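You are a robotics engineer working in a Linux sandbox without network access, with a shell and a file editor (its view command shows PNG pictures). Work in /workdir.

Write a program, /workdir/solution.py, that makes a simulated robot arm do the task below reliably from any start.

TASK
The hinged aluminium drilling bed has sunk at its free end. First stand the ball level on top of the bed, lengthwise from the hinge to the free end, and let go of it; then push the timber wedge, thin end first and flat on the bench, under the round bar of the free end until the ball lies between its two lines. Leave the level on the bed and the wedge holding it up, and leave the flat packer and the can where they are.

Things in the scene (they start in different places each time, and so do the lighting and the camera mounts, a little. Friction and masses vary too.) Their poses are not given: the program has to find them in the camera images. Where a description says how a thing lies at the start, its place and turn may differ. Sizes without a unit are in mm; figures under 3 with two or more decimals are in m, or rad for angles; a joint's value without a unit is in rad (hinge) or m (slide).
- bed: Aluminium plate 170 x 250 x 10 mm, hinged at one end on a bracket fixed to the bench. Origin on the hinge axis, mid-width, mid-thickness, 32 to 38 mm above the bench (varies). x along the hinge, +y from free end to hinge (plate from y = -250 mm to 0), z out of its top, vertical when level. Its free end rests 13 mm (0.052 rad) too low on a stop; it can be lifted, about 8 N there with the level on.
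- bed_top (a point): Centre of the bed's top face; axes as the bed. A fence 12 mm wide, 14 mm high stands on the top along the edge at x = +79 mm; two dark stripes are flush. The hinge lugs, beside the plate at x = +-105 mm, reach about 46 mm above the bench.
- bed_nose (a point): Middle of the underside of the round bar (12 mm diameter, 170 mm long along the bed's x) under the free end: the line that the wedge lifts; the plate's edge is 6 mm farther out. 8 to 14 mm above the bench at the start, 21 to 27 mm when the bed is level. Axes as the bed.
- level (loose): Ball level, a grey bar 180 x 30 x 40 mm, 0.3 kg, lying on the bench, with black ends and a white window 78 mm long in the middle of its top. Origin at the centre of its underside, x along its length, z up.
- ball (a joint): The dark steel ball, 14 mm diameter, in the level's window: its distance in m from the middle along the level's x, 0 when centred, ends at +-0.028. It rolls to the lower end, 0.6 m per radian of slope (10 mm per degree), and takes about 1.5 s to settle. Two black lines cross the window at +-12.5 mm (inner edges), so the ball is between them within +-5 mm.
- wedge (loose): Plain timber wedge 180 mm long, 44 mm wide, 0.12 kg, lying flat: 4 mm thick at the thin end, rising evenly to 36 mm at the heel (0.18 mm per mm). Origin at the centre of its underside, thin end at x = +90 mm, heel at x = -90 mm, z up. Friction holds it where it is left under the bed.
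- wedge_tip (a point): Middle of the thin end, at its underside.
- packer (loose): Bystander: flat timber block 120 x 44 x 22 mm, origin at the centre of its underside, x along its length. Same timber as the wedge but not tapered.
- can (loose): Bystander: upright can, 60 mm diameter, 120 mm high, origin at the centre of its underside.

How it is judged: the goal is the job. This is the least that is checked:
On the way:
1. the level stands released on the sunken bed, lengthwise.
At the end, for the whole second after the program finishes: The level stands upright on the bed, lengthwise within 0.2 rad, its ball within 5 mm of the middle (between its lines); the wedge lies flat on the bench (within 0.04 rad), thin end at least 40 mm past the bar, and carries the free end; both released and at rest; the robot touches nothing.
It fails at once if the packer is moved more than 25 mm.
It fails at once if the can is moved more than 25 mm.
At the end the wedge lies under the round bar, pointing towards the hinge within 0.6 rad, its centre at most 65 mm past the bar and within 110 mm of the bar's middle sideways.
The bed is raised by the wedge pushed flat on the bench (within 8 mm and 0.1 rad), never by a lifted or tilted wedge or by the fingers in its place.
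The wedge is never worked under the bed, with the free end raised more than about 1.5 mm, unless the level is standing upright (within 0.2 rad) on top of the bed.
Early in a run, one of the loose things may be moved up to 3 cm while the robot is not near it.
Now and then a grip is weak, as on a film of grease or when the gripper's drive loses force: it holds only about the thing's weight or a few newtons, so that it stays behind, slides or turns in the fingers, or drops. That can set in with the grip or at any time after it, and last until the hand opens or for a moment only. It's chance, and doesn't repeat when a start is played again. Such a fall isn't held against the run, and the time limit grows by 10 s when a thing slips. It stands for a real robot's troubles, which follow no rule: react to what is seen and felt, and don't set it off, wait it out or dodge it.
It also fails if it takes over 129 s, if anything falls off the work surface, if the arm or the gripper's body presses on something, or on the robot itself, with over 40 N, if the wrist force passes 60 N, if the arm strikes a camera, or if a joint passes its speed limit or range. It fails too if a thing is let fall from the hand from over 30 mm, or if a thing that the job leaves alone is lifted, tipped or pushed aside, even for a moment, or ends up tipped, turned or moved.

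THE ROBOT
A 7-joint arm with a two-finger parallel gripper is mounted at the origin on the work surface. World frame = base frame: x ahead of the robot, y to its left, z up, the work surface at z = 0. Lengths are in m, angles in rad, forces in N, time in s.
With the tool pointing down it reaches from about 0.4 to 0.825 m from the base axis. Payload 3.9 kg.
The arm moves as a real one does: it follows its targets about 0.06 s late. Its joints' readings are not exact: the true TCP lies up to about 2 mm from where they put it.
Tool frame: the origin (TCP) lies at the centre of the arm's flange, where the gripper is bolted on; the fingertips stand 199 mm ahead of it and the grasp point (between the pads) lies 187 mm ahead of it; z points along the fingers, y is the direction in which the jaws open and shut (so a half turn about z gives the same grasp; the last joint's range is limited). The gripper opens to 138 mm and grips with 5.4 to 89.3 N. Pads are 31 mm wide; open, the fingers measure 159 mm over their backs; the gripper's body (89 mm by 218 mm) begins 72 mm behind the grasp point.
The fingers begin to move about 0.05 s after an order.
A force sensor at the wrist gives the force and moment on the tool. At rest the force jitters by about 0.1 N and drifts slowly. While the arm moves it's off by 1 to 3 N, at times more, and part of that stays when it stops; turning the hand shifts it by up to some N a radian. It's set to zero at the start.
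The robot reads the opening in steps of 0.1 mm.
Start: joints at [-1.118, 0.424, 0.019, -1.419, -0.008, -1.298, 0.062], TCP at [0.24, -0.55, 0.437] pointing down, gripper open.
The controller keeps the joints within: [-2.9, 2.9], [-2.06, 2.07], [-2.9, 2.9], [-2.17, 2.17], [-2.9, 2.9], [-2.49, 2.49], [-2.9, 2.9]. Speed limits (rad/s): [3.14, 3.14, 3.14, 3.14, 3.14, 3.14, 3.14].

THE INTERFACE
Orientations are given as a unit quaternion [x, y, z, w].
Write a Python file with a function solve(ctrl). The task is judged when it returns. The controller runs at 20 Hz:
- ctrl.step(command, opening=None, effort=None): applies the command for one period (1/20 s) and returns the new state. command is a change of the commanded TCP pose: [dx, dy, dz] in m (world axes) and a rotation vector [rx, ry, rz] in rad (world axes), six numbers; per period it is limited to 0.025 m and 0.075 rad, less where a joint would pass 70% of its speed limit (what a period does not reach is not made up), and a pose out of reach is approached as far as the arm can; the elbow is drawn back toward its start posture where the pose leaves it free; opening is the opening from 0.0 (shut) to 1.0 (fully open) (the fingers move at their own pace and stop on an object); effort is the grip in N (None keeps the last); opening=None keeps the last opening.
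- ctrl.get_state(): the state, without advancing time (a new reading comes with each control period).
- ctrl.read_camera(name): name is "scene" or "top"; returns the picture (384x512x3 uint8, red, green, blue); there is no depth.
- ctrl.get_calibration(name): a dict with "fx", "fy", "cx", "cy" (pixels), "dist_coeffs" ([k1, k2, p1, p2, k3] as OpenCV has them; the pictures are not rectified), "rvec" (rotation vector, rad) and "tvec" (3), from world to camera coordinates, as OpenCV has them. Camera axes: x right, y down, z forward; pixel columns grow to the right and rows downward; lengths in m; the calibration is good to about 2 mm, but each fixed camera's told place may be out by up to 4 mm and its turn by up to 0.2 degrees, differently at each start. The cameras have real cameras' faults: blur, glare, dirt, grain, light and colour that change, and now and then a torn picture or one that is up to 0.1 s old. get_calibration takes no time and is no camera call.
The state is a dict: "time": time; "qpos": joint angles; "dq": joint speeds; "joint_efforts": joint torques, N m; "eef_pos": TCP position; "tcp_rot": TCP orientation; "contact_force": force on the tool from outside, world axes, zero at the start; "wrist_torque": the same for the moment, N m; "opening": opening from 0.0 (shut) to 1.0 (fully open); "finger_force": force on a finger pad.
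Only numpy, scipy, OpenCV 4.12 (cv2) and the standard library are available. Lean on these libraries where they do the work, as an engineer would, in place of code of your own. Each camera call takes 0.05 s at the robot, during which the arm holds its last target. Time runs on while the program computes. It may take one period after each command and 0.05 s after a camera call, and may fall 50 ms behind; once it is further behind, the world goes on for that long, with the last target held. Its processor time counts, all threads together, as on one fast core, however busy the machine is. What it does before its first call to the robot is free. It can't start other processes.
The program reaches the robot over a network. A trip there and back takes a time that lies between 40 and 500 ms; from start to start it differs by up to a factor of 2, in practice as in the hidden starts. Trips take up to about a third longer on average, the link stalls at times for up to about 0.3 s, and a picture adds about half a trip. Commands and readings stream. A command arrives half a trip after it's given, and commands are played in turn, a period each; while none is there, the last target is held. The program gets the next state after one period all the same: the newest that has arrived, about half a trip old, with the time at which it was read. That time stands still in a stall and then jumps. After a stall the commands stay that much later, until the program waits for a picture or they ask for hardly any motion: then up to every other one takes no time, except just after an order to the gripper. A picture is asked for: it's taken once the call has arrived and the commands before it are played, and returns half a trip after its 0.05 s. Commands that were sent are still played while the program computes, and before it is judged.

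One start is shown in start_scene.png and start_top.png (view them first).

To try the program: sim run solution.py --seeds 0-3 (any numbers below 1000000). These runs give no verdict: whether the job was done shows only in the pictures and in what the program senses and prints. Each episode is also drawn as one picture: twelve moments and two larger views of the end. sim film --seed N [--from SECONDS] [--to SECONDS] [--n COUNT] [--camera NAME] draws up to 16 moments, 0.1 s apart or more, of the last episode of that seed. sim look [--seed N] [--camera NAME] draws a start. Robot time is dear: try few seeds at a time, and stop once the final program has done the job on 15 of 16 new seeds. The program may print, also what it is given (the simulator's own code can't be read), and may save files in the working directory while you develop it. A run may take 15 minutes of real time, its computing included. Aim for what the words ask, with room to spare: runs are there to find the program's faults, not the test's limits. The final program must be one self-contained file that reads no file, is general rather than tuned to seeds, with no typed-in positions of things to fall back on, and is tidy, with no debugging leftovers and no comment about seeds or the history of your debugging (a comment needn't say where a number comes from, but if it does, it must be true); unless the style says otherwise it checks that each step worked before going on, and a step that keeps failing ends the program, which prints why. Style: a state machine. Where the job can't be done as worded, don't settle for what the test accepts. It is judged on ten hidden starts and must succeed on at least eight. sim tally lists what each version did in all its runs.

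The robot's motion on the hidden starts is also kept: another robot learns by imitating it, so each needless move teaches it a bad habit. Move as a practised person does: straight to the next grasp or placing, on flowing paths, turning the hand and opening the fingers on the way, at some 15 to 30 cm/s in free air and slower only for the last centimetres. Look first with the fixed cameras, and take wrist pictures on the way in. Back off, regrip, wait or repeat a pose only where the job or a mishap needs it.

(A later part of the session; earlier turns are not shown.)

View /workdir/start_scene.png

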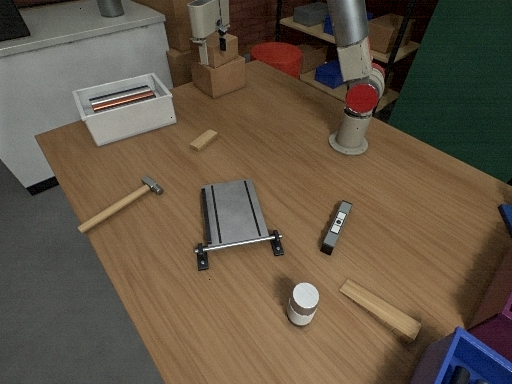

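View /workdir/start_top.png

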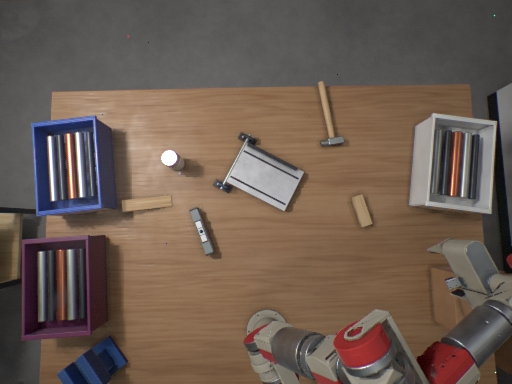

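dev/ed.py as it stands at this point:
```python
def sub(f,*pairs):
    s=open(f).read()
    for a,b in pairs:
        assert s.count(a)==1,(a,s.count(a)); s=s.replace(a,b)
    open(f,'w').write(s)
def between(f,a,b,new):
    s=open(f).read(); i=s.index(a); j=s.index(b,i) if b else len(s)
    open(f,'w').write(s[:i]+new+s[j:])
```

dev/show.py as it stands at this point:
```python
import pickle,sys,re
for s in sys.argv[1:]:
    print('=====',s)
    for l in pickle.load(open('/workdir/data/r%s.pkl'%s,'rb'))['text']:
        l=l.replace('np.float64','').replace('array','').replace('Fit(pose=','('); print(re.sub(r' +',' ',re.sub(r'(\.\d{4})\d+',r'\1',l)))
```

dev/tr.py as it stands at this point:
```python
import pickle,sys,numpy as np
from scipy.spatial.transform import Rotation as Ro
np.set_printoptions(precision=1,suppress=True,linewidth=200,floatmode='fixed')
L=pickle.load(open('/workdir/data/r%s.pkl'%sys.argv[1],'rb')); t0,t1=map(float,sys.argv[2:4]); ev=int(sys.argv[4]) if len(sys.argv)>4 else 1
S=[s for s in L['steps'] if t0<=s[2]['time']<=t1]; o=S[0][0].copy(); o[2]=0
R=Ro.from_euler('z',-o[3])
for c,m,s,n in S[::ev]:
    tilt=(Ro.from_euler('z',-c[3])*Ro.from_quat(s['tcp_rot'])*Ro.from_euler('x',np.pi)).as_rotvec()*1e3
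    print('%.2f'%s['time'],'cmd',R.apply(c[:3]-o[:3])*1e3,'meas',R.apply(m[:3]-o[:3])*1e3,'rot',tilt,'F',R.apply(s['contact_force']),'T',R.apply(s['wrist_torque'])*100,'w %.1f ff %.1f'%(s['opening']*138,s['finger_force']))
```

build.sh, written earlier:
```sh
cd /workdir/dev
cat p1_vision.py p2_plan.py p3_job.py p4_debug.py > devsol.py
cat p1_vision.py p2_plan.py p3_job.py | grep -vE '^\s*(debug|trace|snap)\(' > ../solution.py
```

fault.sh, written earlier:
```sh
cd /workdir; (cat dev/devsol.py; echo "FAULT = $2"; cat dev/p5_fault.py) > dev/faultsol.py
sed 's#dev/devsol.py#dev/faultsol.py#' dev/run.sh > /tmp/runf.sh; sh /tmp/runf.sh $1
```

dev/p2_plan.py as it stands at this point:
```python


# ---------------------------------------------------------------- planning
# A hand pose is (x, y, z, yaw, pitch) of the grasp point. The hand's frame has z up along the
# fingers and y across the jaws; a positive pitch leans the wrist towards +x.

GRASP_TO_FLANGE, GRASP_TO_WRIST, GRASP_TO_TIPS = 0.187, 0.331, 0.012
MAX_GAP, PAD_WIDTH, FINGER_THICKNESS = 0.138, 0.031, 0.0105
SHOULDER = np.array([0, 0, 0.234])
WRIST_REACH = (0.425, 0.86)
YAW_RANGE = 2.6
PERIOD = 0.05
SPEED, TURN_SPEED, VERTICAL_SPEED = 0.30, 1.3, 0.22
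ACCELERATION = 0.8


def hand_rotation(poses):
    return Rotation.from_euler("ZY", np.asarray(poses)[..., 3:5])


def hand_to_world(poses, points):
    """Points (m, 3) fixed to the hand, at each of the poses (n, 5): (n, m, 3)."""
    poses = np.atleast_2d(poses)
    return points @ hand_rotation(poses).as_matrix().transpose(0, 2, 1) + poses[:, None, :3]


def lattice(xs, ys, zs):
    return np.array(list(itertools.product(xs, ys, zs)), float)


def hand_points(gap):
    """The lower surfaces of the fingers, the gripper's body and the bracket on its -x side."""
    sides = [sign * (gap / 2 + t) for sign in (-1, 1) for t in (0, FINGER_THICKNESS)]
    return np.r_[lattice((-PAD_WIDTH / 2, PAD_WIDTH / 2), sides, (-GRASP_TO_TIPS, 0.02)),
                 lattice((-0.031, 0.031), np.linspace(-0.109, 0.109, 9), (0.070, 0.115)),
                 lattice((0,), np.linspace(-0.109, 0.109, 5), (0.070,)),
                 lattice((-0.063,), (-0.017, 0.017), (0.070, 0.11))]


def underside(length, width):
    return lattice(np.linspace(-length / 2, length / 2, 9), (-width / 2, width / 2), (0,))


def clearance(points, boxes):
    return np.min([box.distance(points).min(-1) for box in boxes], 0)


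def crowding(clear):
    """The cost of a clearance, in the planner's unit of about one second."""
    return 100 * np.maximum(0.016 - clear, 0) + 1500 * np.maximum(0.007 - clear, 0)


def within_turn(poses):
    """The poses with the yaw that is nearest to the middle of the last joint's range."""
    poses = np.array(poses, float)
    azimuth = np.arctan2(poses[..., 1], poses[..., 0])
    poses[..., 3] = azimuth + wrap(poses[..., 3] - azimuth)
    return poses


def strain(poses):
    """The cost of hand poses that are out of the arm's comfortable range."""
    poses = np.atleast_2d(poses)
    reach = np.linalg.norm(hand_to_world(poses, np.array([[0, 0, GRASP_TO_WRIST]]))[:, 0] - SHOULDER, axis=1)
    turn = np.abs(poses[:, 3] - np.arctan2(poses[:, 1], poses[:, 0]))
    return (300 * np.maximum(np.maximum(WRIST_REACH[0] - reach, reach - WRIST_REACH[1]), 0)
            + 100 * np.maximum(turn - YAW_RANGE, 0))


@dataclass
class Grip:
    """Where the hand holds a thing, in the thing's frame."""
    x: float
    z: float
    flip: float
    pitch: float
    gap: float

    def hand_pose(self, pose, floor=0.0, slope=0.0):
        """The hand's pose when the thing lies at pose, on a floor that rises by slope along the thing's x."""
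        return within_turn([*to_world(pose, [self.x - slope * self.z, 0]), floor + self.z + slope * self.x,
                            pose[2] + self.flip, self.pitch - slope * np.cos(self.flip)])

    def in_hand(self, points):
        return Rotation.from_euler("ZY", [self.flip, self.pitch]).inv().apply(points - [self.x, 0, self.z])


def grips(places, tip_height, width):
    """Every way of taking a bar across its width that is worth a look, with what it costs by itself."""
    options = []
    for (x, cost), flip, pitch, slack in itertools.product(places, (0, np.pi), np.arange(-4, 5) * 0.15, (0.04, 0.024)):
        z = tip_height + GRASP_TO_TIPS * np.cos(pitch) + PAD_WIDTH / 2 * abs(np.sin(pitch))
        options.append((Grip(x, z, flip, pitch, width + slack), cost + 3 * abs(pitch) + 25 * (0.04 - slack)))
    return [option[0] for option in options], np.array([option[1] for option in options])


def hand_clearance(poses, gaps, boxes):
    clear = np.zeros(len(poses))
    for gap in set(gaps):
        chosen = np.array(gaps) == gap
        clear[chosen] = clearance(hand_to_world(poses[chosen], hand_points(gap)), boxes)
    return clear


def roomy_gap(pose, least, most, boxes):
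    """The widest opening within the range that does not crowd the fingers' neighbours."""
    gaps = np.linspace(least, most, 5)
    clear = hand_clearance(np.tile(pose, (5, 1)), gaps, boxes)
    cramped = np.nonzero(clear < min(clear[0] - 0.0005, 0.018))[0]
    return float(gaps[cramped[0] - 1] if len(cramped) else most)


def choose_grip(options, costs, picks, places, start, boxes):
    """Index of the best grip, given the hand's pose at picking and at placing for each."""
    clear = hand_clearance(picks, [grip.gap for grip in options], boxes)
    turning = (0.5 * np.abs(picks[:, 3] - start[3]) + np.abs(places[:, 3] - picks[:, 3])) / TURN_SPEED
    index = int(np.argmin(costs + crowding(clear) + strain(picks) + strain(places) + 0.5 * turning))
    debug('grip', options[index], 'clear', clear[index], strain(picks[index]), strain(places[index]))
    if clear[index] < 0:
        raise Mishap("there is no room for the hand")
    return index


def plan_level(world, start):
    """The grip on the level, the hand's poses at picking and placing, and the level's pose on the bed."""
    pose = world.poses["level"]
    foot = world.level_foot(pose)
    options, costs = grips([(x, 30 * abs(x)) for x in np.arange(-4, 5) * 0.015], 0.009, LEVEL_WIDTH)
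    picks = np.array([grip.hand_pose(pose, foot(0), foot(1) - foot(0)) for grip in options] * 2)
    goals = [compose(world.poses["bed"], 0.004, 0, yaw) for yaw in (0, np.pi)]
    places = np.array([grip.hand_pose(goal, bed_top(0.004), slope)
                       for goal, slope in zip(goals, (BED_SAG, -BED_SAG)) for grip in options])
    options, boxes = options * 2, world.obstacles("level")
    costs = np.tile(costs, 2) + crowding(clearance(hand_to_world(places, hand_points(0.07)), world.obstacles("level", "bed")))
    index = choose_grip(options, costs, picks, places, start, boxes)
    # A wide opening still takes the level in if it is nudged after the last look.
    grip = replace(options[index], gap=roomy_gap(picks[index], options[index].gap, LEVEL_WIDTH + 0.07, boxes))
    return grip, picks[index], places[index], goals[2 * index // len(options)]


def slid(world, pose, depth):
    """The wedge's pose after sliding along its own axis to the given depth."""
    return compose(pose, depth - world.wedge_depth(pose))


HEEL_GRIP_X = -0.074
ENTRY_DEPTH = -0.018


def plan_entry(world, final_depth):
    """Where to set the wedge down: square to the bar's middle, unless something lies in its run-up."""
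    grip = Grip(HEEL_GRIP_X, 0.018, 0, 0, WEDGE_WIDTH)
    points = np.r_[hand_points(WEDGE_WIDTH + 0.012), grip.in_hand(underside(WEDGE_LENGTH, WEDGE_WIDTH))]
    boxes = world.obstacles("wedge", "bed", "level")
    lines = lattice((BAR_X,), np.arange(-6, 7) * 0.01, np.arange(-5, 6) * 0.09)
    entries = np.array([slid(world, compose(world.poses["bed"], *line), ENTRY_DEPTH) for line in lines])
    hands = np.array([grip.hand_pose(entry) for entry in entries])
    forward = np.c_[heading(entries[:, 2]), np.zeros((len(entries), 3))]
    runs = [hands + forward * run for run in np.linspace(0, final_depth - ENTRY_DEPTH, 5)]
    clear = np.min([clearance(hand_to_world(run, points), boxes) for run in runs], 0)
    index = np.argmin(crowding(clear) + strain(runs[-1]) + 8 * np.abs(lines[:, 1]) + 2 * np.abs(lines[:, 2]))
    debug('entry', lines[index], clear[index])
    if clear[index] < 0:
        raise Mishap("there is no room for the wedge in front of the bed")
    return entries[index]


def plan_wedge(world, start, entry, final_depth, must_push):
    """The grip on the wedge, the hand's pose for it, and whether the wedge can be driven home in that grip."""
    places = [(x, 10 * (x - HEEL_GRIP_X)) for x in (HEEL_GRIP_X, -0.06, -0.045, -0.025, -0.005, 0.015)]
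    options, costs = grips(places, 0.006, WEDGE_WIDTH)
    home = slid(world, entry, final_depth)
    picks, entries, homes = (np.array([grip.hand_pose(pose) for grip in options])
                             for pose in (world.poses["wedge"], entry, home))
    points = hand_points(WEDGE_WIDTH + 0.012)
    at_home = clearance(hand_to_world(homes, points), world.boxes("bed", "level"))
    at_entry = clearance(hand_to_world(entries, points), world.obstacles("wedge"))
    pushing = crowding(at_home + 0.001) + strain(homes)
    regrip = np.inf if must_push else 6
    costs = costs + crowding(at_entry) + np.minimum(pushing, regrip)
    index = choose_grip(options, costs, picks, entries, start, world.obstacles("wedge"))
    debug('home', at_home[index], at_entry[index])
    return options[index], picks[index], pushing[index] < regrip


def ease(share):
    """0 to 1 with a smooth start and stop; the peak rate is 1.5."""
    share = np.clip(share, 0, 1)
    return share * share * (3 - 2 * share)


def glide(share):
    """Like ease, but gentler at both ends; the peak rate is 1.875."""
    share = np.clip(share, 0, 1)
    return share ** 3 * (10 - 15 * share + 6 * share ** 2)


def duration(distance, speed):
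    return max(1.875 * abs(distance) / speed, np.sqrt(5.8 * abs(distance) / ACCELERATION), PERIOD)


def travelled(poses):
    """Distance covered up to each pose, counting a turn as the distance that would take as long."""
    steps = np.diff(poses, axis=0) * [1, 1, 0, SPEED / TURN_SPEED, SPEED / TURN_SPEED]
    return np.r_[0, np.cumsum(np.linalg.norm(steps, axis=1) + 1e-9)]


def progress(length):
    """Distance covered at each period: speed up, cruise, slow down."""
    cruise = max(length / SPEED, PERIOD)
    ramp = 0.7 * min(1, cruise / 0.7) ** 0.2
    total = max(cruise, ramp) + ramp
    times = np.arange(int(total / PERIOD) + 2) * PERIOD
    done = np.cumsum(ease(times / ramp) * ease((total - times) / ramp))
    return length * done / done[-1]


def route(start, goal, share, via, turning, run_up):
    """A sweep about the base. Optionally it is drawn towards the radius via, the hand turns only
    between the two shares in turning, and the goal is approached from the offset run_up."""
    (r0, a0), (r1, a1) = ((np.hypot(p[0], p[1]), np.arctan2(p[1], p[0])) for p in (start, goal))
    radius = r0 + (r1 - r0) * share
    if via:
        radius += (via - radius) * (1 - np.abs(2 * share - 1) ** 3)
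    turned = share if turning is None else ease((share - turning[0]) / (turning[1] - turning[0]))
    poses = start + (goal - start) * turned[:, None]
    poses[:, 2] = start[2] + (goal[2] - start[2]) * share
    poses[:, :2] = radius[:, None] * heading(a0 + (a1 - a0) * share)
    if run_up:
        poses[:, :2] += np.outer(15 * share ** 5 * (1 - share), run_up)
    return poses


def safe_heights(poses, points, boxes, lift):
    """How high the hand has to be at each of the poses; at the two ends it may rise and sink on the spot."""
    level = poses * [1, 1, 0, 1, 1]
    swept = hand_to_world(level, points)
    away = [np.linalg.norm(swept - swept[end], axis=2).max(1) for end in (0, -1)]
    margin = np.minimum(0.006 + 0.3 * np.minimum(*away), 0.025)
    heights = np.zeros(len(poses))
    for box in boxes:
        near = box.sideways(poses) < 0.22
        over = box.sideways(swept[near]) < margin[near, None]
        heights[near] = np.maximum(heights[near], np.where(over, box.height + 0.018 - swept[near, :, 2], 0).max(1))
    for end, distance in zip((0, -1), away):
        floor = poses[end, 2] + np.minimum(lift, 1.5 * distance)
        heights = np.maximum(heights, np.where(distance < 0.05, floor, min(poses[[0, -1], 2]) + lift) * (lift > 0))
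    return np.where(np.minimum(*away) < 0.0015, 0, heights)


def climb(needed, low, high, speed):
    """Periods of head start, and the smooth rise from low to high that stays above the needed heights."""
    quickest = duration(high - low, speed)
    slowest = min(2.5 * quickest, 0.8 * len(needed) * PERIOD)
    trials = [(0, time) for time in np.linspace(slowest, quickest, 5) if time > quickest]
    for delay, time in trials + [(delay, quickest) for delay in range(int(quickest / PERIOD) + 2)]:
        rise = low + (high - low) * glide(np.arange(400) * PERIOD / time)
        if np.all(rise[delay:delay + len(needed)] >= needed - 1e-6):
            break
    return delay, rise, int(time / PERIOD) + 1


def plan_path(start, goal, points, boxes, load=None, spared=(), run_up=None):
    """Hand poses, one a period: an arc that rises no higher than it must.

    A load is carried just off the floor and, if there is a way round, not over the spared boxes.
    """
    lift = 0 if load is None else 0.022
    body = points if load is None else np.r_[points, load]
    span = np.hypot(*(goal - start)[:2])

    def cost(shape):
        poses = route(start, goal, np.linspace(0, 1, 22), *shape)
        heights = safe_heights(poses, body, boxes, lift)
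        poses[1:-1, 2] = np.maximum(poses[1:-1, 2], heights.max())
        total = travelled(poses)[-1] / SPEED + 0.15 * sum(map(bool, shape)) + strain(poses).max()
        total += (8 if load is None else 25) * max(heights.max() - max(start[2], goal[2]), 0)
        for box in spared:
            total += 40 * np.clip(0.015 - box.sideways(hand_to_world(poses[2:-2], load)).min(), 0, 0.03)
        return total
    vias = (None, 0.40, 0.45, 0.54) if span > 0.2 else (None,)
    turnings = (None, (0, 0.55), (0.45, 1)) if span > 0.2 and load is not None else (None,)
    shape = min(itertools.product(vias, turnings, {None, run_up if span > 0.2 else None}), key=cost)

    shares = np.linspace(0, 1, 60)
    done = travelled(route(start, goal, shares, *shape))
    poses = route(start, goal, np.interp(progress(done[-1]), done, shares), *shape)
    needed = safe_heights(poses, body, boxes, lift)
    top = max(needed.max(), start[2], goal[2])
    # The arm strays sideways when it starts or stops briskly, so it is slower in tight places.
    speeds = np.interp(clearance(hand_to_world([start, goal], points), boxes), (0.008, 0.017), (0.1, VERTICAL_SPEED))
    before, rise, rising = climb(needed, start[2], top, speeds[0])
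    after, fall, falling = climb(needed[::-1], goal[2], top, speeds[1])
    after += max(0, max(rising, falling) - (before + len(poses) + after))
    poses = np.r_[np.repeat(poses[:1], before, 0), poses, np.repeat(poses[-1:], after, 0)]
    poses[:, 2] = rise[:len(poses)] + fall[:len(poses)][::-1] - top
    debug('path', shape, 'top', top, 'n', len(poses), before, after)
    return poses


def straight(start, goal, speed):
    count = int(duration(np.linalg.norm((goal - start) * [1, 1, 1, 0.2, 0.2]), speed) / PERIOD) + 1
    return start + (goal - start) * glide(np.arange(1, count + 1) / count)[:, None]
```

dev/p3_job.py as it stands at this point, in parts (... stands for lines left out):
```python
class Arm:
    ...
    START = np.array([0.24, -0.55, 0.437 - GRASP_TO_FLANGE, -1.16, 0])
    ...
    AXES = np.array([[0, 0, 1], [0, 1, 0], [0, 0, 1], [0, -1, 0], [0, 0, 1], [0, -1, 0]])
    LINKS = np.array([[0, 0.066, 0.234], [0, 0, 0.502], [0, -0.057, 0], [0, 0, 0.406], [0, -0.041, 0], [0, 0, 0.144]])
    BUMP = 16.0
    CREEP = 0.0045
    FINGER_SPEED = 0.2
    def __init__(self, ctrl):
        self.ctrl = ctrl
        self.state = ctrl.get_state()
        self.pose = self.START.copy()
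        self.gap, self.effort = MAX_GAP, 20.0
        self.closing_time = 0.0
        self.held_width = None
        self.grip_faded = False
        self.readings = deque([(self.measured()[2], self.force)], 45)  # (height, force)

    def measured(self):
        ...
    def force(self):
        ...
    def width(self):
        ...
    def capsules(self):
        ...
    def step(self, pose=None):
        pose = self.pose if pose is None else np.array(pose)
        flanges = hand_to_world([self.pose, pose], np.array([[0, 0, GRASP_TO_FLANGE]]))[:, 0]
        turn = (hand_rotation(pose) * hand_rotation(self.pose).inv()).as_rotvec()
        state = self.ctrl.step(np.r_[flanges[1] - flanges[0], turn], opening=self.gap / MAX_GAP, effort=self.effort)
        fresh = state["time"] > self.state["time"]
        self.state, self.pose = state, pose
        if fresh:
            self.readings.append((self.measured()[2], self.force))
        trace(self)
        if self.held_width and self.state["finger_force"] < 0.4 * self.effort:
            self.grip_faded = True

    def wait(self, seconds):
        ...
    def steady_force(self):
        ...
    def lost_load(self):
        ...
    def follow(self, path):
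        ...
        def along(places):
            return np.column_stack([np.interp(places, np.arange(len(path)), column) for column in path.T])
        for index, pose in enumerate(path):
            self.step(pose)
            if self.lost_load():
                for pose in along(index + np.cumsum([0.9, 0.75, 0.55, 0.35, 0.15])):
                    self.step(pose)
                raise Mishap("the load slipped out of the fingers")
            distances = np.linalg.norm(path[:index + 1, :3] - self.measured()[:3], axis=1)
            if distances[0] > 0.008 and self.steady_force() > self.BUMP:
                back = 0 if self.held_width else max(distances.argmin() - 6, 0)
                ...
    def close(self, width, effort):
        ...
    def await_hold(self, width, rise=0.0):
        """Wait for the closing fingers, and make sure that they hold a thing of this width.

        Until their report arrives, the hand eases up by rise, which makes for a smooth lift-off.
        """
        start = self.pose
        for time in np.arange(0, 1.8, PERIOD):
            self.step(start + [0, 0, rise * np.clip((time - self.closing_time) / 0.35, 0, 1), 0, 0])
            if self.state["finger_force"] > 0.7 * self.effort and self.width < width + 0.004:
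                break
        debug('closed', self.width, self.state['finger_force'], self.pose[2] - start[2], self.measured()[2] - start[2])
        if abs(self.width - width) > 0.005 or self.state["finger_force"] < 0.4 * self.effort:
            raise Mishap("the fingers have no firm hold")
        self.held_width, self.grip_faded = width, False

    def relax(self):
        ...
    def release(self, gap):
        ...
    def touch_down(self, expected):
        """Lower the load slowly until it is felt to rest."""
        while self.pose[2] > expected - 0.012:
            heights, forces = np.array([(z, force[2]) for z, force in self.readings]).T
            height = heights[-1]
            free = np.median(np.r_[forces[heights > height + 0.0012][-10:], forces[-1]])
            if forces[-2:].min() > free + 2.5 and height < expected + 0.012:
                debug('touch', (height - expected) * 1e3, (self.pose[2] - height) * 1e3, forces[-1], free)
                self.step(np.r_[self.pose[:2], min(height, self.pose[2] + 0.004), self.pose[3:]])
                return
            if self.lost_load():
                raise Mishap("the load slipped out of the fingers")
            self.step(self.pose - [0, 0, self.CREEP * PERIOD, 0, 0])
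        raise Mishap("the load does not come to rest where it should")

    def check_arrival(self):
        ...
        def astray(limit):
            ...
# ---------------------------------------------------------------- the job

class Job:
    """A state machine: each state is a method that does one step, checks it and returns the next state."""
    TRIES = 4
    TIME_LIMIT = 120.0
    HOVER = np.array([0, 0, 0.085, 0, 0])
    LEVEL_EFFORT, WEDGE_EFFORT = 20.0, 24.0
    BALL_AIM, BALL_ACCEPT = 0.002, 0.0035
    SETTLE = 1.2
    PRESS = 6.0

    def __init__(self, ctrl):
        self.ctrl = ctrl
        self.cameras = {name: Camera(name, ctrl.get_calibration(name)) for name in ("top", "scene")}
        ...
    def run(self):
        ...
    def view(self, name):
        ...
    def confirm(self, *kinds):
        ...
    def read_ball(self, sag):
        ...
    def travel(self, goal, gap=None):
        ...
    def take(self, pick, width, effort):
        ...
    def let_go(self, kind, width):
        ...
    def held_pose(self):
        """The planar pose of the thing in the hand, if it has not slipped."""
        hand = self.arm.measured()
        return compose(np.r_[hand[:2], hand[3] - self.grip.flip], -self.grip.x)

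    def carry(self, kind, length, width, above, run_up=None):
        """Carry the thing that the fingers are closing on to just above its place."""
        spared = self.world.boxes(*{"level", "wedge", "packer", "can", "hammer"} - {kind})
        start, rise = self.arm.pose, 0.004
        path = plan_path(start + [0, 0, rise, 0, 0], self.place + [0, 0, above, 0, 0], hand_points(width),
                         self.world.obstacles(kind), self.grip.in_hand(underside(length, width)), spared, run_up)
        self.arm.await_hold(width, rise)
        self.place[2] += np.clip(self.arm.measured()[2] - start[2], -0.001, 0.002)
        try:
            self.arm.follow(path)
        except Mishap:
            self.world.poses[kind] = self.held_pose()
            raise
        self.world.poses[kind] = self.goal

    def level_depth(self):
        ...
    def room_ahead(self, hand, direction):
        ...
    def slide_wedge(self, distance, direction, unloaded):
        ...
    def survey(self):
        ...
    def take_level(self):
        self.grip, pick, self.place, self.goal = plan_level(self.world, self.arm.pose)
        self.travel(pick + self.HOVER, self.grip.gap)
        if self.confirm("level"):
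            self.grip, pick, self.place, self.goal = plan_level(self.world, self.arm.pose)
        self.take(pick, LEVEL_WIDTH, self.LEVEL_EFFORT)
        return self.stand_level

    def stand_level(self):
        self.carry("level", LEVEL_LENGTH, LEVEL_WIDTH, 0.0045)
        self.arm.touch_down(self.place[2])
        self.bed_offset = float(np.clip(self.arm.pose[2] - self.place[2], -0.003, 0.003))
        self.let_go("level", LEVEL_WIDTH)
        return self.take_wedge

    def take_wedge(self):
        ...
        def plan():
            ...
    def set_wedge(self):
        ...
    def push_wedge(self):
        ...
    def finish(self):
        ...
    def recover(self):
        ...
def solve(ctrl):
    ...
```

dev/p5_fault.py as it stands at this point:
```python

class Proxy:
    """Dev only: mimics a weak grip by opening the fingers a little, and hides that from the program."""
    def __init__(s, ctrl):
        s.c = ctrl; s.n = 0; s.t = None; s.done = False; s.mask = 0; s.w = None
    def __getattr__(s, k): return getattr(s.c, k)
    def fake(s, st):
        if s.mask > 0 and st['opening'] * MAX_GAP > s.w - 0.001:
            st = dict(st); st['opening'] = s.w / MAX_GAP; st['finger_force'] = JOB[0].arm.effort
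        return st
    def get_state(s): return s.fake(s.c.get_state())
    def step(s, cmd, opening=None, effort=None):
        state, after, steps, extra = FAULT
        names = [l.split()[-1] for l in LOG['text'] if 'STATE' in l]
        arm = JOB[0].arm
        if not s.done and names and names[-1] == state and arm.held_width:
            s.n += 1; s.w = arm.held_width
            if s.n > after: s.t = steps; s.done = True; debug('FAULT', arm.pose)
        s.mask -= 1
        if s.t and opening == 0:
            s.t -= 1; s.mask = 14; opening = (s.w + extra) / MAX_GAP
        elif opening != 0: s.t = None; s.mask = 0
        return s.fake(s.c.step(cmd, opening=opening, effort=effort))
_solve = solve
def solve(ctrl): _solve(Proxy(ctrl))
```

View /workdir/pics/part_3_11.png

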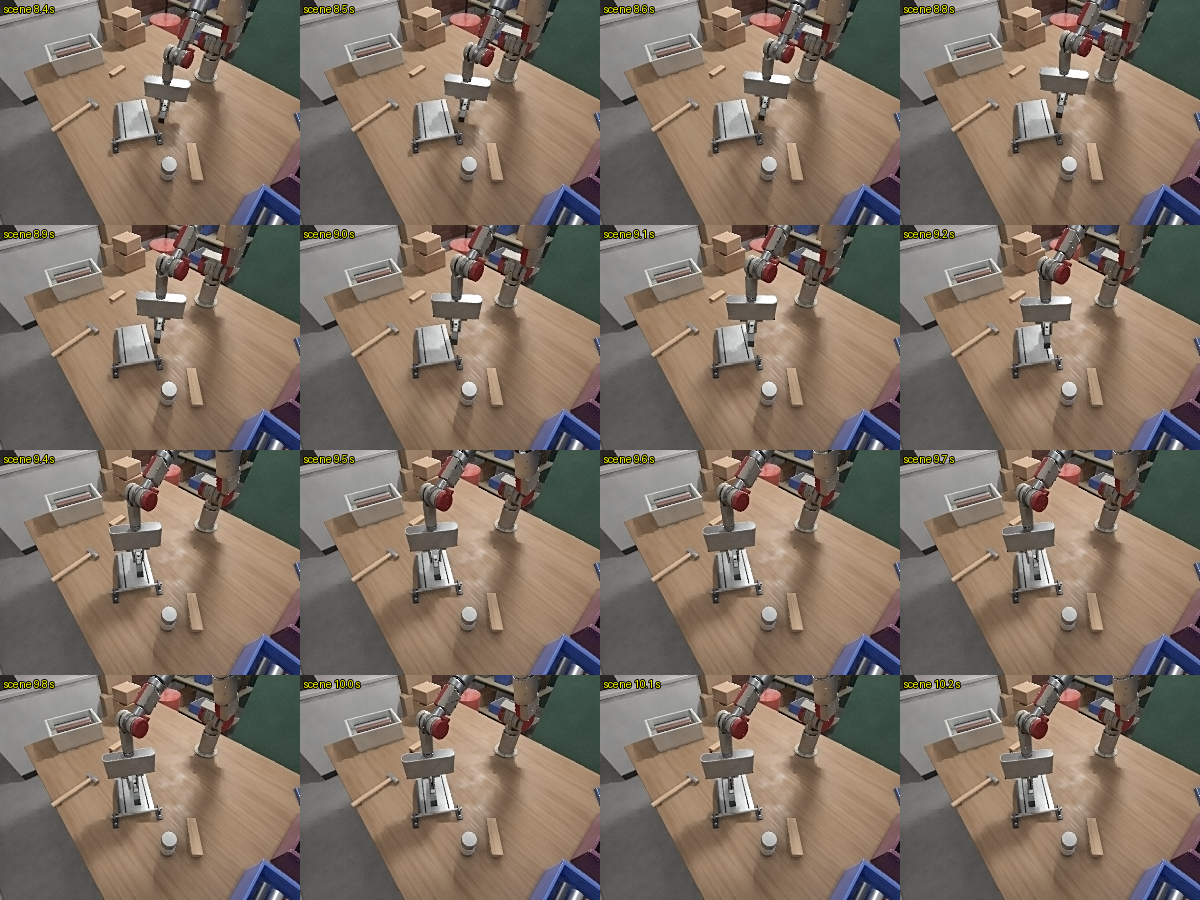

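```bash
cd /workdir/dev && python3 - <<'P'
from ed import *
sub('p2_plan.py',("for x in np.arange(-4, 5) * 0.015], 0.009, LEVEL_WIDTH)","for x in np.arange(-4, 5) * 0.015], LEVEL_WIDTH)"),
("grips(places, 0.006, WEDGE_WIDTH)","grips(places, WEDGE_WIDTH)"),
("def grips(places, tip_height, width):","def grips(places, width):"),
("z = tip_height + GRASP","z = TIP_HEIGHT + GRASP"),
("SHOULDER = np","TIP_HEIGHT = 0.006  # Gripped this deep, a thing that slides down in a low carry stays between the pads.\nSHOULDER = np"),
("    heights = np.zeros(len(poses))\n    for box","    headroom = 0.013 if lift else 0.018\n    heights = np.zeros(len(poses))\n    for box"),
("box.height + 0.018 - swept","box.height + headroom - swept"),
("Grip(HEEL_GRIP_X, 0.018, 0, 0, WEDGE_WIDTH)","Grip(HEEL_GRIP_X, TIP_HEIGHT + GRASP_TO_TIPS, 0, 0, WEDGE_WIDTH)"))
sub('p3_job.py',
("        self.grip_faded = False\n        self.readings","        self.last_hold = None  # The hand's pose when the load was last felt between the fingers.\n        self.grip_faded = False\n        self.readings"),
("""        if self.held_width and self.state["finger_force"] < 0.4 * self.effort:
            self.grip_faded = True
""","""        if self.held_width and not self.lost_load():
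            self.last_hold = self.measured()
            self.grip_faded |= self.state["finger_force"] < 0.4 * self.effort
"""),
("self.held_width, self.grip_faded = width, False","self.held_width, self.last_hold, self.grip_faded = width, self.measured(), False"),
('''"""The planar pose of the thing in the hand, if it has not slipped."""
        hand = self.arm.measured()''','''"""The planar pose of the thing when it was last in the hand, if it had not slipped."""
        hand = self.arm.last_hold'''),
("""        except Mishap:
            self.world.poses[kind] = self.held_pose()
""","""        except Mishap:
            if self.arm.lost_load():
                self.world.poses[kind] = self.held_pose()
"""),
("""            if forces[-2:].min() > free + 2.5 and height < expected + 0.012:
                debug('touch', (height - expected) * 1e3, (self.pose[2] - height) * 1e3, forces[-1], free)
                self.step(np.r_[self.pose[:2], min(height, self.pose[2] + 0.004), self.pose[3:]])
                return
            if self.lost_load():
                raise Mishap("the load slipped out of the fingers")
""","""            if self.lost_load():
                raise Mishap("the load slipped out of the fingers")
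            if forces[-2:].min() > (free + 2.5 if height < expected + 0.012 else 8):
                debug('touch', (height - expected) * 1e3, (self.pose[2] - height) * 1e3, forces[-1], free)
                self.step(np.r_[self.pose[:2], min(height, self.pose[2] + 0.005), self.pose[3:]])
                return
"""),
("    LEVEL_EFFORT, WEDGE_EFFORT = 20.0, 24.0\n","    LEVEL_EFFORT, WEDGE_EFFORT = 15.0, 24.0\n"),
("        self.take(pick, LEVEL_WIDTH, self.LEVEL_EFFORT)\n","        self.take(pick, LEVEL_WIDTH, self.LEVEL_EFFORT + 100 * abs(self.grip.x))  # Firmer away from its middle.\n"),
("        self.bed_offset = float(np.clip(self.arm.pose[2] - self.place[2], -0.003, 0.003))\n",
"""        offset = self.arm.pose[2] - self.place[2]
        self.bed_offset = float(np.clip(offset, -0.003, 0.003)) if abs(offset) < 0.005 else 0.0  # Else it has slid.
"""))
sub('p5_fault.py',("s.mask = 14","s.mask = 12"))
P
sh build.sh; sh fault.sh 11 "('stand_level',22,4,0.002)"; python3 show.py 11 | grep -vE 'track|sync|ball scene'; python3 tr.py 11 8.4 11.5 2 | cut -c1-160
```

```text
seed 11: ran (35.23 s, 0.92 s of it while the program computed)
  peaks (forces smoothed over 0.04 s; joint_speed as a share of its limit): {'wrist_N': 33.01, 'joint_speed': 0.25}
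  printed:
    take_wedge: the hand met something on its way; trying again.
    Done: the ball is -0.8 mm from the middle.
seed 11 drawn, picture: /workdir/pics/film_53_11.png
1 run

===== 11
0.00 STATE survey
1.01 poses {'bed': ([0.5959, 0.0003, 1.0801]), 'level': ([0.4227, 0.0679, 0.64 ]), 'can': ([0.6537, 0.3161, 0.1571]), 'hammer': ([ 0.7115, -0.248 , 0.1726]), 'wedge': ([0.5219, 0.3453, 3.9791]), 'packer': ([ 0.4377, -0.4205, 0.2349])}
1.01 STATE take_level
1.01 grip Grip(x=(0.0), z=(0.0180), flip=0, pitch=(0.0), gap=0.07) clear 0.0440 [0.] [0.]
1.01 path (None, None, None) top 0.2500 n 70 0 0
6.26 grip Grip(x=(0.0), z=(0.0180), flip=0, pitch=(0.0), gap=0.07) clear 0.0368 [0.] [0.]
6.26 path (None, None, None) top 0.1030 n 19 0 0
7.37 STATE stand_level
7.37 path (None, None, None) top 0.0796 n 37 3 5
8.07 closed 0.0304 12.3505 0.0023 0.0006
9.18 FAULT [ 0.5644 0.0144 0.0796 0.9934 -0.0418]
10.07 touch 29.0599 -25.8410 31.0078 31.0078
10.28 STATE take_wedge
10.28 entry [-0.119 0. 0. ] 0.0878
10.28 grip Grip(x=0.015, z=(0.0180), flip=3.1415, pitch=(0.0), gap=0.0839) clear 0.0215 [0.] [0.]
10.28 home -0.0380 0.0501
10.28 path (None, None, None) top 0.1177 n 52 13 0
10.42 STATE recover
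11.97 STATE take_wedge
11.97 entry [-0.119 0. 0. ] 0.0878
11.97 grip Grip(x=0.015, z=(0.0180), flip=3.1415, pitch=(0.0), gap=0.0839) clear 0.0215 [0.] [0.]
11.97 home -0.0380 0.0501
11.97 path (None, None, None) top 0.1177 n 38 0 0
14.52 path (None, None, None) top 0.1030 n 18 0 0
15.62 STATE set_wedge
15.62 path (0.4, None, None) top 0.0750 n 85 3 6
16.23 closed 0.0441 23.9998 0.0029 0.0004
21.12 STATE take_wedge
21.12 grip Grip(x=-0.074, z=(0.0180), flip=3.1415, pitch=(0.0), gap=0.0839) clear 0.0818 [0.] [0.]
21.12 home 0.0184 0.0878
21.12 path (None, None, None) top 0.1030 n 25 0 0
23.00 path (None, None, None) top 0.1030 n 18 0 0
24.63 closed 0.0442 24.0046 0.0000 0.0008
24.63 STATE push_wedge
28.62 pushed 0.1255 ball -0.0123 slip 0.0064 [-5.9267 -5.6752 11.5733] -2.0613 [-10.3367 -13.7601 -1.928 -11.373 -20.9534]
31.53 pushed 0.0262 ball 0.0003 slip 0.0047 [-5.6356 -4.2059 6.6078] -2.0613 [-11.3883 -12.1533 -2.6913 -9.5534 -20.2498]
31.53 STATE finish
31.83 path (None, None, None) top 0.1064 n 22 0 0
8.43 cmd [ 0.0  0.0 47.0] meas [-2.3  2.5 18.6] rot [-0.6 -0.9 -5.3] F [ 1.8 -0.1  2.2] T [ -9.6 -46.2   0.8] w 30.2 ff 14.8
8.53 cmd [ 4.3 -4.5 63.2] meas [-4.6  3.0 18.7] rot [  1.8   4.1 -18.5] F [ 1.8 -1.0 -0.7] T [-18.1 -48.0  -0.0] w 30.2 ff 14.8
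8.62 cmd [ 12.1 -12.7  75.0] meas [-6.6  3.8 18.9] rot [  5.2  10.0 -50.5] F [ 0.2 -0.2 -2.9] T [ -3.3 -23.5  -0.7] w 30.1 ff 14.9
8.72 cmd [ 23.3 -25.0  79.4] meas [-7.5  4.2 23.8] rot [  7.7  13.3 -93.6] F [-0.1  0.6 -6.6] T [ 4.9  0.2 -0.8] w 30.1 ff 14.9
8.82 cmd [ 37.2 -41.1  79.6] meas [-6.7  3.1 37.3] rot [   8.0   13.1 -144.7] F [-0.6 -0.2 -5.0] T [ 3.5 -1.5 -0.7] w 30.1 ff 14.9
8.93 cmd [ 52.7 -59.9  79.6] meas [-3.4  1.0 54.1] rot [   8.6   12.1 -192.2] F [-1.4 -0.0 -2.7] T [ 7.5 11.8 -1.5] w 30.1 ff 14.9
9.01 cmd [ 68.1 -79.5  79.6] meas [ 1.4 -5.1 66.7] rot [   7.2    8.6 -238.6] F [-0.7 -0.1 -3.2] T [ 5.4  3.2 -1.0] w 30.1 ff 14.9
9.12 cmd [ 81.6 -97.9  79.6] meas [ 12.1 -17.6  78.1] rot [   4.8    0.8 -256.8] F [-2.3  0.5 -3.0] T [15.6 12.7 -1.3] w 30.1 ff 14.9
9.23 cmd [  92.4 -113.2   79.6] meas [ 27.4 -33.6  81.2] rot [   2.3  -10.0 -250.9] F [ 0.4 -0.5 -4.0] T [ 5.4 -2.9 -0.5] w 30.0 ff 15.0
9.31 cmd [ 100.0 -124.4   79.6] meas [ 38.1 -46.0  81.1] rot [   3.9  -14.9 -242.0] F [-0.0  1.6 -4.5] T [ 8.1  5.5 -1.6] w 30.0 ff 15.0
9.43 cmd [ 104.5 -131.2   79.6] meas [ 56.6 -68.9  81.2] rot [   3.1  -24.1 -189.3] F [ 0.5  0.5 -4.6] T [-1.5 -1.0 -0.0] w 30.0 ff 15.0
9.53 cmd [ 106.5 -134.3   79.5] meas [ 71.1 -88.3  81.1] rot [   3.0  -31.5 -138.2] F [ 0.7 -0.5 -5.7] T [-4.3 -0.3 -1.3] w 30.0 ff 15.0
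9.62 cmd [ 106.8 -134.9   75.3] meas [  82.7 -104.9   81.0] rot [  0.9 -39.2 -92.9] F [ 0.2 -0.1 -4.5] T [-2.8 -0.1  1.1] w 30.0 ff 15.0
9.68 cmd [ 106.8 -134.9   66.0] meas [  89.1 -115.0   81.6] rot [ -2.3 -44.4 -69.0] F [ 1.6 -0.6 -1.3] T [-2.8 -1.3  0.1] w 30.0 ff 15.0
9.82 cmd [ 106.8 -134.9   58.1] meas [  94.6 -134.1   81.8] rot [ -0.7 -46.2 -35.1] F [-0.1 -1.8 -1.7] T [-7.0 10.5 -0.6] w 30.0 ff 15.0
9.93 cmd [ 106.8 -134.9   56.2] meas [  96.8 -138.1   81.8] rot [  2.4 -44.8 -23.0] F [-2.2  0.2  3.6] T [ 8.8 37.5 -0.0] w 30.0 ff 15.0
10.02 cmd [ 106.8 -134.9   55.8] meas [  99.4 -139.7   81.7] rot [  0.9 -45.8 -16.4] F [-3.5  2.4 16.6] T [66.7 61.7 -1.0] w 29.8 ff 14.9
10.12 cmd [ 106.8 -134.9   60.5] meas [ 100.9 -140.5   78.7] rot [ -2.1 -44.0  -7.9] F [-7.2  5.0 31.3] T [117.7 146.9   5.5] w 30.0 ff 15.0
10.22 cmd [ 106.8 -134.9   60.5] meas [ 104.3 -142.1   72.1] rot [ -6.6 -48.4  -8.2] F [-6.0  4.8 29.6] T [142.7 119.5   7.6] w 30.0 ff 15.1
10.33 cmd [ 106.8 -134.9   60.5] meas [ 105.7 -142.3   67.1] rot [ -8.2 -49.8  -8.1] F [-5.5  4.7 29.3] T [133.4 110.0   6.3] w 30.1 ff 15.1
10.42 cmd [ 106.8 -134.9   60.5] meas [ 105.7 -142.3   66.9] rot [ -8.4 -49.8  -8.1] F [-5.8  5.1 31.8] T [145.2 116.0   7.2] w 30.1 ff 15.1
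10.50 cmd [ 106.8 -134.9   60.5] meas [ 105.7 -142.3   66.7] rot [ -8.9 -50.0  -8.1] F [-4.9  4.3 30.3] T [125.2  98.4   5.9] w 30.1 ff 15.1
10.62 cmd [ 106.8 -134.9   60.5] meas [ 106.9 -141.7   62.9] rot [ -9.4 -53.5  -7.9] F [ 0.1 -2.0 -4.9] T [-17.1   7.5  -0.3] w 37.6 ff 0.0
10.71 cmd [ 106.8 -134.9   60.5] meas [ 108.9 -136.8   64.1] rot [ -3.2 -55.2  -0.9] F [ 0.2 -0.0  0.1] T [-5.2  2.4 -1.9] w 57.5 ff 0.0
10.82 cmd [ 106.8 -134.9   60.5] meas [ 112.5 -132.6   63.0] rot [ -4.2 -57.3   8.5] F [ 0.5  0.0 -0.8] T [-1.9  1.4 -1.0] w 68.7 ff 0.0
10.91 cmd [ 106.8 -134.9   60.5] meas [ 111.5 -129.0   62.0] rot [  2.4 -54.4  11.8] F [ 0.7  2.2 -2.0] T [18.0  1.5  0.7] w 69.8 ff 0.0
11.02 cmd [ 110.1 -130.8   61.5] meas [ 108.6 -132.7   61.8] rot [  0.2 -52.3  -2.8] F [ 0.2 -0.2 -1.4] T [-1.4  3.3 -0.8] w 70.0 ff 0.0
11.12 cmd [ 111.5 -129.0   62.0] meas [ 106.3 -135.2   61.3] rot [  0.1 -51.9 -12.1] F [ 0.2 -0.1 -1.5] T [-0.9  5.1  0.0] w 70.0 ff 0.0
11.22 cmd [ 111.5 -129.0   62.0] meas [ 104.4 -137.4   61.0] rot [ -0.1 -51.8 -17.2] F [ 0.2 -0.0 -1.1] T [-2.1  4.4  0.8] w 70.0 ff 0.0
11.32 cmd [ 111.5 -129.0   62.0] meas [ 103.7 -137.8   60.8] rot [  0.0 -51.1 -18.0] F [ 0.3 -0.5 -1.2] T [-2.9  6.9 -0.1] w 70.0 ff 0.0
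11.42 cmd [ 111.5 -129.0   62.0] meas [ 105.4 -135.3   60.7] rot [  0.6 -51.6 -13.3] F [-0.9 -0.3 -1.5] T [-5.1  9.0 -0.7] w 70.0 ff 0.0
```

```bash
cd /workdir/dev && python3 - <<'P'
from ed import *
sub('p3_job.py',("""self.pose[2] + 0.005), self.pose[3:]])
""","""self.pose[2] + 0.005), self.pose[3:]])
                if forces[-1] > 8:  # It had slid down in the fingers, and is being pushed back up.
                    self.wait(0.6)
                    self.relax()
"""))
P
sh build.sh; sh fault.sh 12 "('stand_level',20,4,0.003)"; sh fault.sh 13 "('set_wedge',25,4,0.003)";  sh fault.sh 15 "('push_wedge',20,200,0.001)"; python3 show.py 12 13 15 | grep -vE 'track|sync|ball scene'
```

```text
seed 12: stopped at 9.41 s: the force at the wrist passed 60 N (9.41 s, 0.36 s of it while the program computed)
  peaks (forces smoothed over 0.04 s; joint_speed as a share of its limit): {'wrist_N': 60.81, 'joint_speed': 0.55}
  printed:
    stand_level: the load slipped out of the fingers; trying again.
seed 12 drawn, picture: /workdir/pics/film_54_12.png
1 run

seed 13: ran (38.77 s, 0.68 s of it while the program computed)
  peaks (forces smoothed over 0.04 s; joint_speed as a share of its limit): {'wrist_N': 15.44, 'joint_speed': 0.63}
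  printed:
    set_wedge: the load slipped out of the fingers; trying again.
    Done: the ball is +0.7 mm from the middle.
seed 13 drawn, picture: /workdir/pics/film_55_13.png
1 run

seed 15: ran (41.26 s, 0.73 s of it while the program computed)
  peaks (forces smoothed over 0.04 s; joint_speed as a share of its limit): {'wrist_N': 18.03, 'joint_speed': 0.48}
  printed:
    push_wedge: the wedge slips in the fingers; trying again.
    Done: the ball is +0.2 mm from the middle.
seed 15 drawn, picture: /workdir/pics/film_56_15.png
1 run

===== 12
0.00 STATE survey
0.75 poses {'bed': ([0.6187, 0.0784, 1.1229]), 'level': ([0.4584, 0.2341, 1.563 ]), 'can': ([0.6405, 0.394 , 1.0996]), 'hammer': ([ 0.7036, -0.3083, 0.78 ]), 'wedge': ([0.4547, 0.4274, 6.1417]), 'packer': ([ 0.4711, -0.4022, 2.8858])}
0.75 STATE take_level
0.75 grip Grip(x=(0.0), z=(0.0180), flip=3.1415, pitch=(0.0), gap=0.07) clear 0.0380 [0.] [0.]
0.75 path (0.4, None, None) top 0.2500 n 70 0 0
5.46 grip Grip(x=(0.0), z=(0.0180), flip=3.1415, pitch=(0.0), gap=0.07) clear 0.0296 [0.] [0.]
5.46 path (None, None, None) top 0.1030 n 19 0 0
6.64 STATE stand_level
6.64 path (None, None, None) top 0.0807 n 38 3 4
7.24 closed 0.0301 14.9021 0.0016 0.0007
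8.24 FAULT [ 0.5705 0.1536 0.0807 -1.8486 0.0317]
9.14 STATE recover
===== 13
0.00 STATE survey
1.03 poses {'bed': ([ 0.6413, -0.0089, 1.1618]), 'level': ([0.4473, 0.2184, 0.6244]), 'can': ([0.6231, 0.3372, 0.9425]), 'hammer': ([ 0.7159, -0.3005, 0.5101]), 'wedge': ([0.4766, 0.3843, 0.9775]), 'packer': ([ 0.4655, -0.4205, 2.9223])}
1.03 STATE take_level
1.03 grip Grip(x=(0.0), z=(0.0180), flip=0, pitch=(0.0), gap=0.07) clear 0.0349 [0.] [0.]
1.03 path (0.4, None, None) top 0.2500 n 76 0 0
5.76 grip Grip(x=(0.0), z=(0.0180), flip=0, pitch=(0.0), gap=0.07) clear 0.0252 [0.] [0.]
5.76 path (None, None, None) top 0.1030 n 18 0 0
6.78 STATE stand_level
6.78 path (None, None, None) top 0.0810 n 44 3 4
7.58 closed 0.0301 14.9786 0.0034 -0.0001
11.03 touch 2.3608 -3.3628 1.0120 -4.5380
11.23 STATE take_wedge
11.23 entry [-0.119 0. 0. ] 0.0648
11.23 grip Grip(x=-0.074, z=(0.0180), flip=0, pitch=(0.0), gap=0.0839) clear 0.0656 [0.] [0.]
11.23 home 0.0117 0.0815
11.23 path (None, None, None) top 0.1177 n 56 16 0
14.83 path (None, None, None) top 0.1030 n 18 0 0
15.88 STATE set_wedge
15.88 path (0.45, None, ((-0.0278), (-0.0642))) top 0.0750 n 63 3 2
16.50 closed 0.0445 23.9977 0.0029 0.0002
17.74 FAULT [ 0.4418 0.0866 0.075 1.0436 -0. ]
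18.77 STATE recover
20.16 STATE take_wedge
20.16 entry [-0.119 0. 0. ] 0.0648
20.16 grip Grip(x=-0.074, z=(0.0180), flip=0, pitch=(0.0), gap=0.0839) clear 0.0440 [0.] [0.]
20.16 home 0.0117 0.0815
20.16 path (None, None, None) top 0.1030 n 31 0 0
23.39 entry [-0.119 0. 0. ] 0.0648
23.39 grip Grip(x=-0.074, z=(0.0180), flip=0, pitch=(0.0), gap=0.0839) clear 0.0473 [0.] [0.]
23.39 home 0.0117 0.0815
23.39 path (None, None, None) top 0.1030 n 22 0 0
24.62 STATE set_wedge
24.62 path (0.4, None, None) top 0.0750 n 51 3 6
25.32 closed 0.0446 25.1012 0.0040 0.0005
28.21 STATE push_wedge
32.47 pushed 0.1388 ball -0.0075 slip -0.0025 [-2.4457 -7.3148 8.1617] -2.5722 [ -7.2213 -13.1416 -0.4976 -14.8238 19.2808]
35.06 pushed 0.0159 ball 0.0009 slip -0.0060 [-2.1754 -6.9205 3.2181] -2.5722 [ -7.7004 -12.6763 -1.1053 -13.0174 18.646 ]
35.06 STATE finish
35.37 path (None, None, None) top 0.1048 n 22 0 0
===== 15
0.00 STATE survey
0.82 poses {'bed': ([0.5981, 0.044 , 1.0762]), 'level': ([0.4182, 0.154 , 2.9145]), 'can': ([0.6096, 0.3773, 1.0996]), 'hammer': ([ 0.7032, -0.2835, 0.8243]), 'wedge': ([0.4882, 0.4639, 5.3602]), 'packer': ([ 0.4682, -0.3556, 2.7015])}
0.82 STATE take_level
0.82 grip Grip(x=(0.0), z=(0.0180), flip=3.1415, pitch=(0.0), gap=0.07) clear 0.0800 [0.] [0.]
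0.82 path (0.4, None, None) top 0.2500 n 67 0 0
5.44 grip Grip(x=(0.0), z=(0.0180), flip=3.1415, pitch=(0.0), gap=0.07) clear 0.0767 [0.] [0.]
5.44 path (None, None, None) top 0.1030 n 20 0 0
6.57 STATE stand_level
6.57 path (None, None, None) top 0.0796 n 47 3 4
7.47 closed 0.0306 17.5378 0.0034 0.0001
10.74 touch 3.5945 -3.4290 -1.0825 -4.4949
10.94 STATE take_wedge
10.94 entry [-0.119 0. 0. ] 0.0726
10.94 grip Grip(x=0.015, z=(0.0180), flip=0, pitch=(0.0), gap=0.0839) clear 0.0264 [0.] [0.]
10.94 home -0.0380 0.0712
10.94 path (0.54, None, None) top 0.1178 n 75 16 0
15.40 path (None, None, None) top 0.1030 n 18 0 0
16.44 STATE set_wedge
16.44 path (0.45, None, ((-0.0332), (-0.0616))) top 0.0750 n 75 3 2
16.93 closed 0.0442 27.6880 0.0017 -0.0009
21.34 STATE take_wedge
21.34 grip Grip(x=-0.074, z=(0.0180), flip=0, pitch=(0.0), gap=0.0839) clear 0.0726 [0.] [0.]
21.34 home 0.0081 0.0726
21.34 path (None, None, None) top 0.1030 n 25 0 0
23.08 path (None, None, None) top 0.1030 n 18 0 0
24.59 closed 0.0441 23.9918 0.0000 0.0013
24.59 STATE push_wedge
25.59 FAULT [ 0.4776 -0.1794 0.0184 1.0762 0. ]
28.69 pushed 0.1424 ball -0.0265 slip 0.0550 [-0.5456 -0.4444 -0.8856] -1.3632 [-0.5004 -0.0342 0.2401 0.0449 0.05 ]
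28.69 STATE recover
30.52 STATE take_wedge
30.52 grip Grip(x=-0.074, z=(0.0180), flip=0, pitch=(0.0), gap=0.0839) clear 0.0729 [0.] [0.]
30.52 home 0.0081 0.0729
30.52 path (None, None, None) top 0.1030 n 23 0 0
32.62 grip Grip(x=-0.074, z=(0.0180), flip=0, pitch=(0.0), gap=0.0839) clear 0.1019 [0.] [0.]
32.62 home 0.0080 0.1019
32.62 path (None, None, None) top 0.1030 n 22 0 0
34.39 closed 0.0445 23.9995 0.0000 0.0008
34.39 STATE push_wedge
37.75 pushed 0.0960 ball 0.0005 slip -0.0237 [-4.3302 -7.6438 7.187 ] -1.6208 [ -8.808 -15.2944 -0.3295 -17.0062 16.0299]
37.75 STATE finish
38.03 path (None, None, None) top 0.1042 n 22 0 0
```

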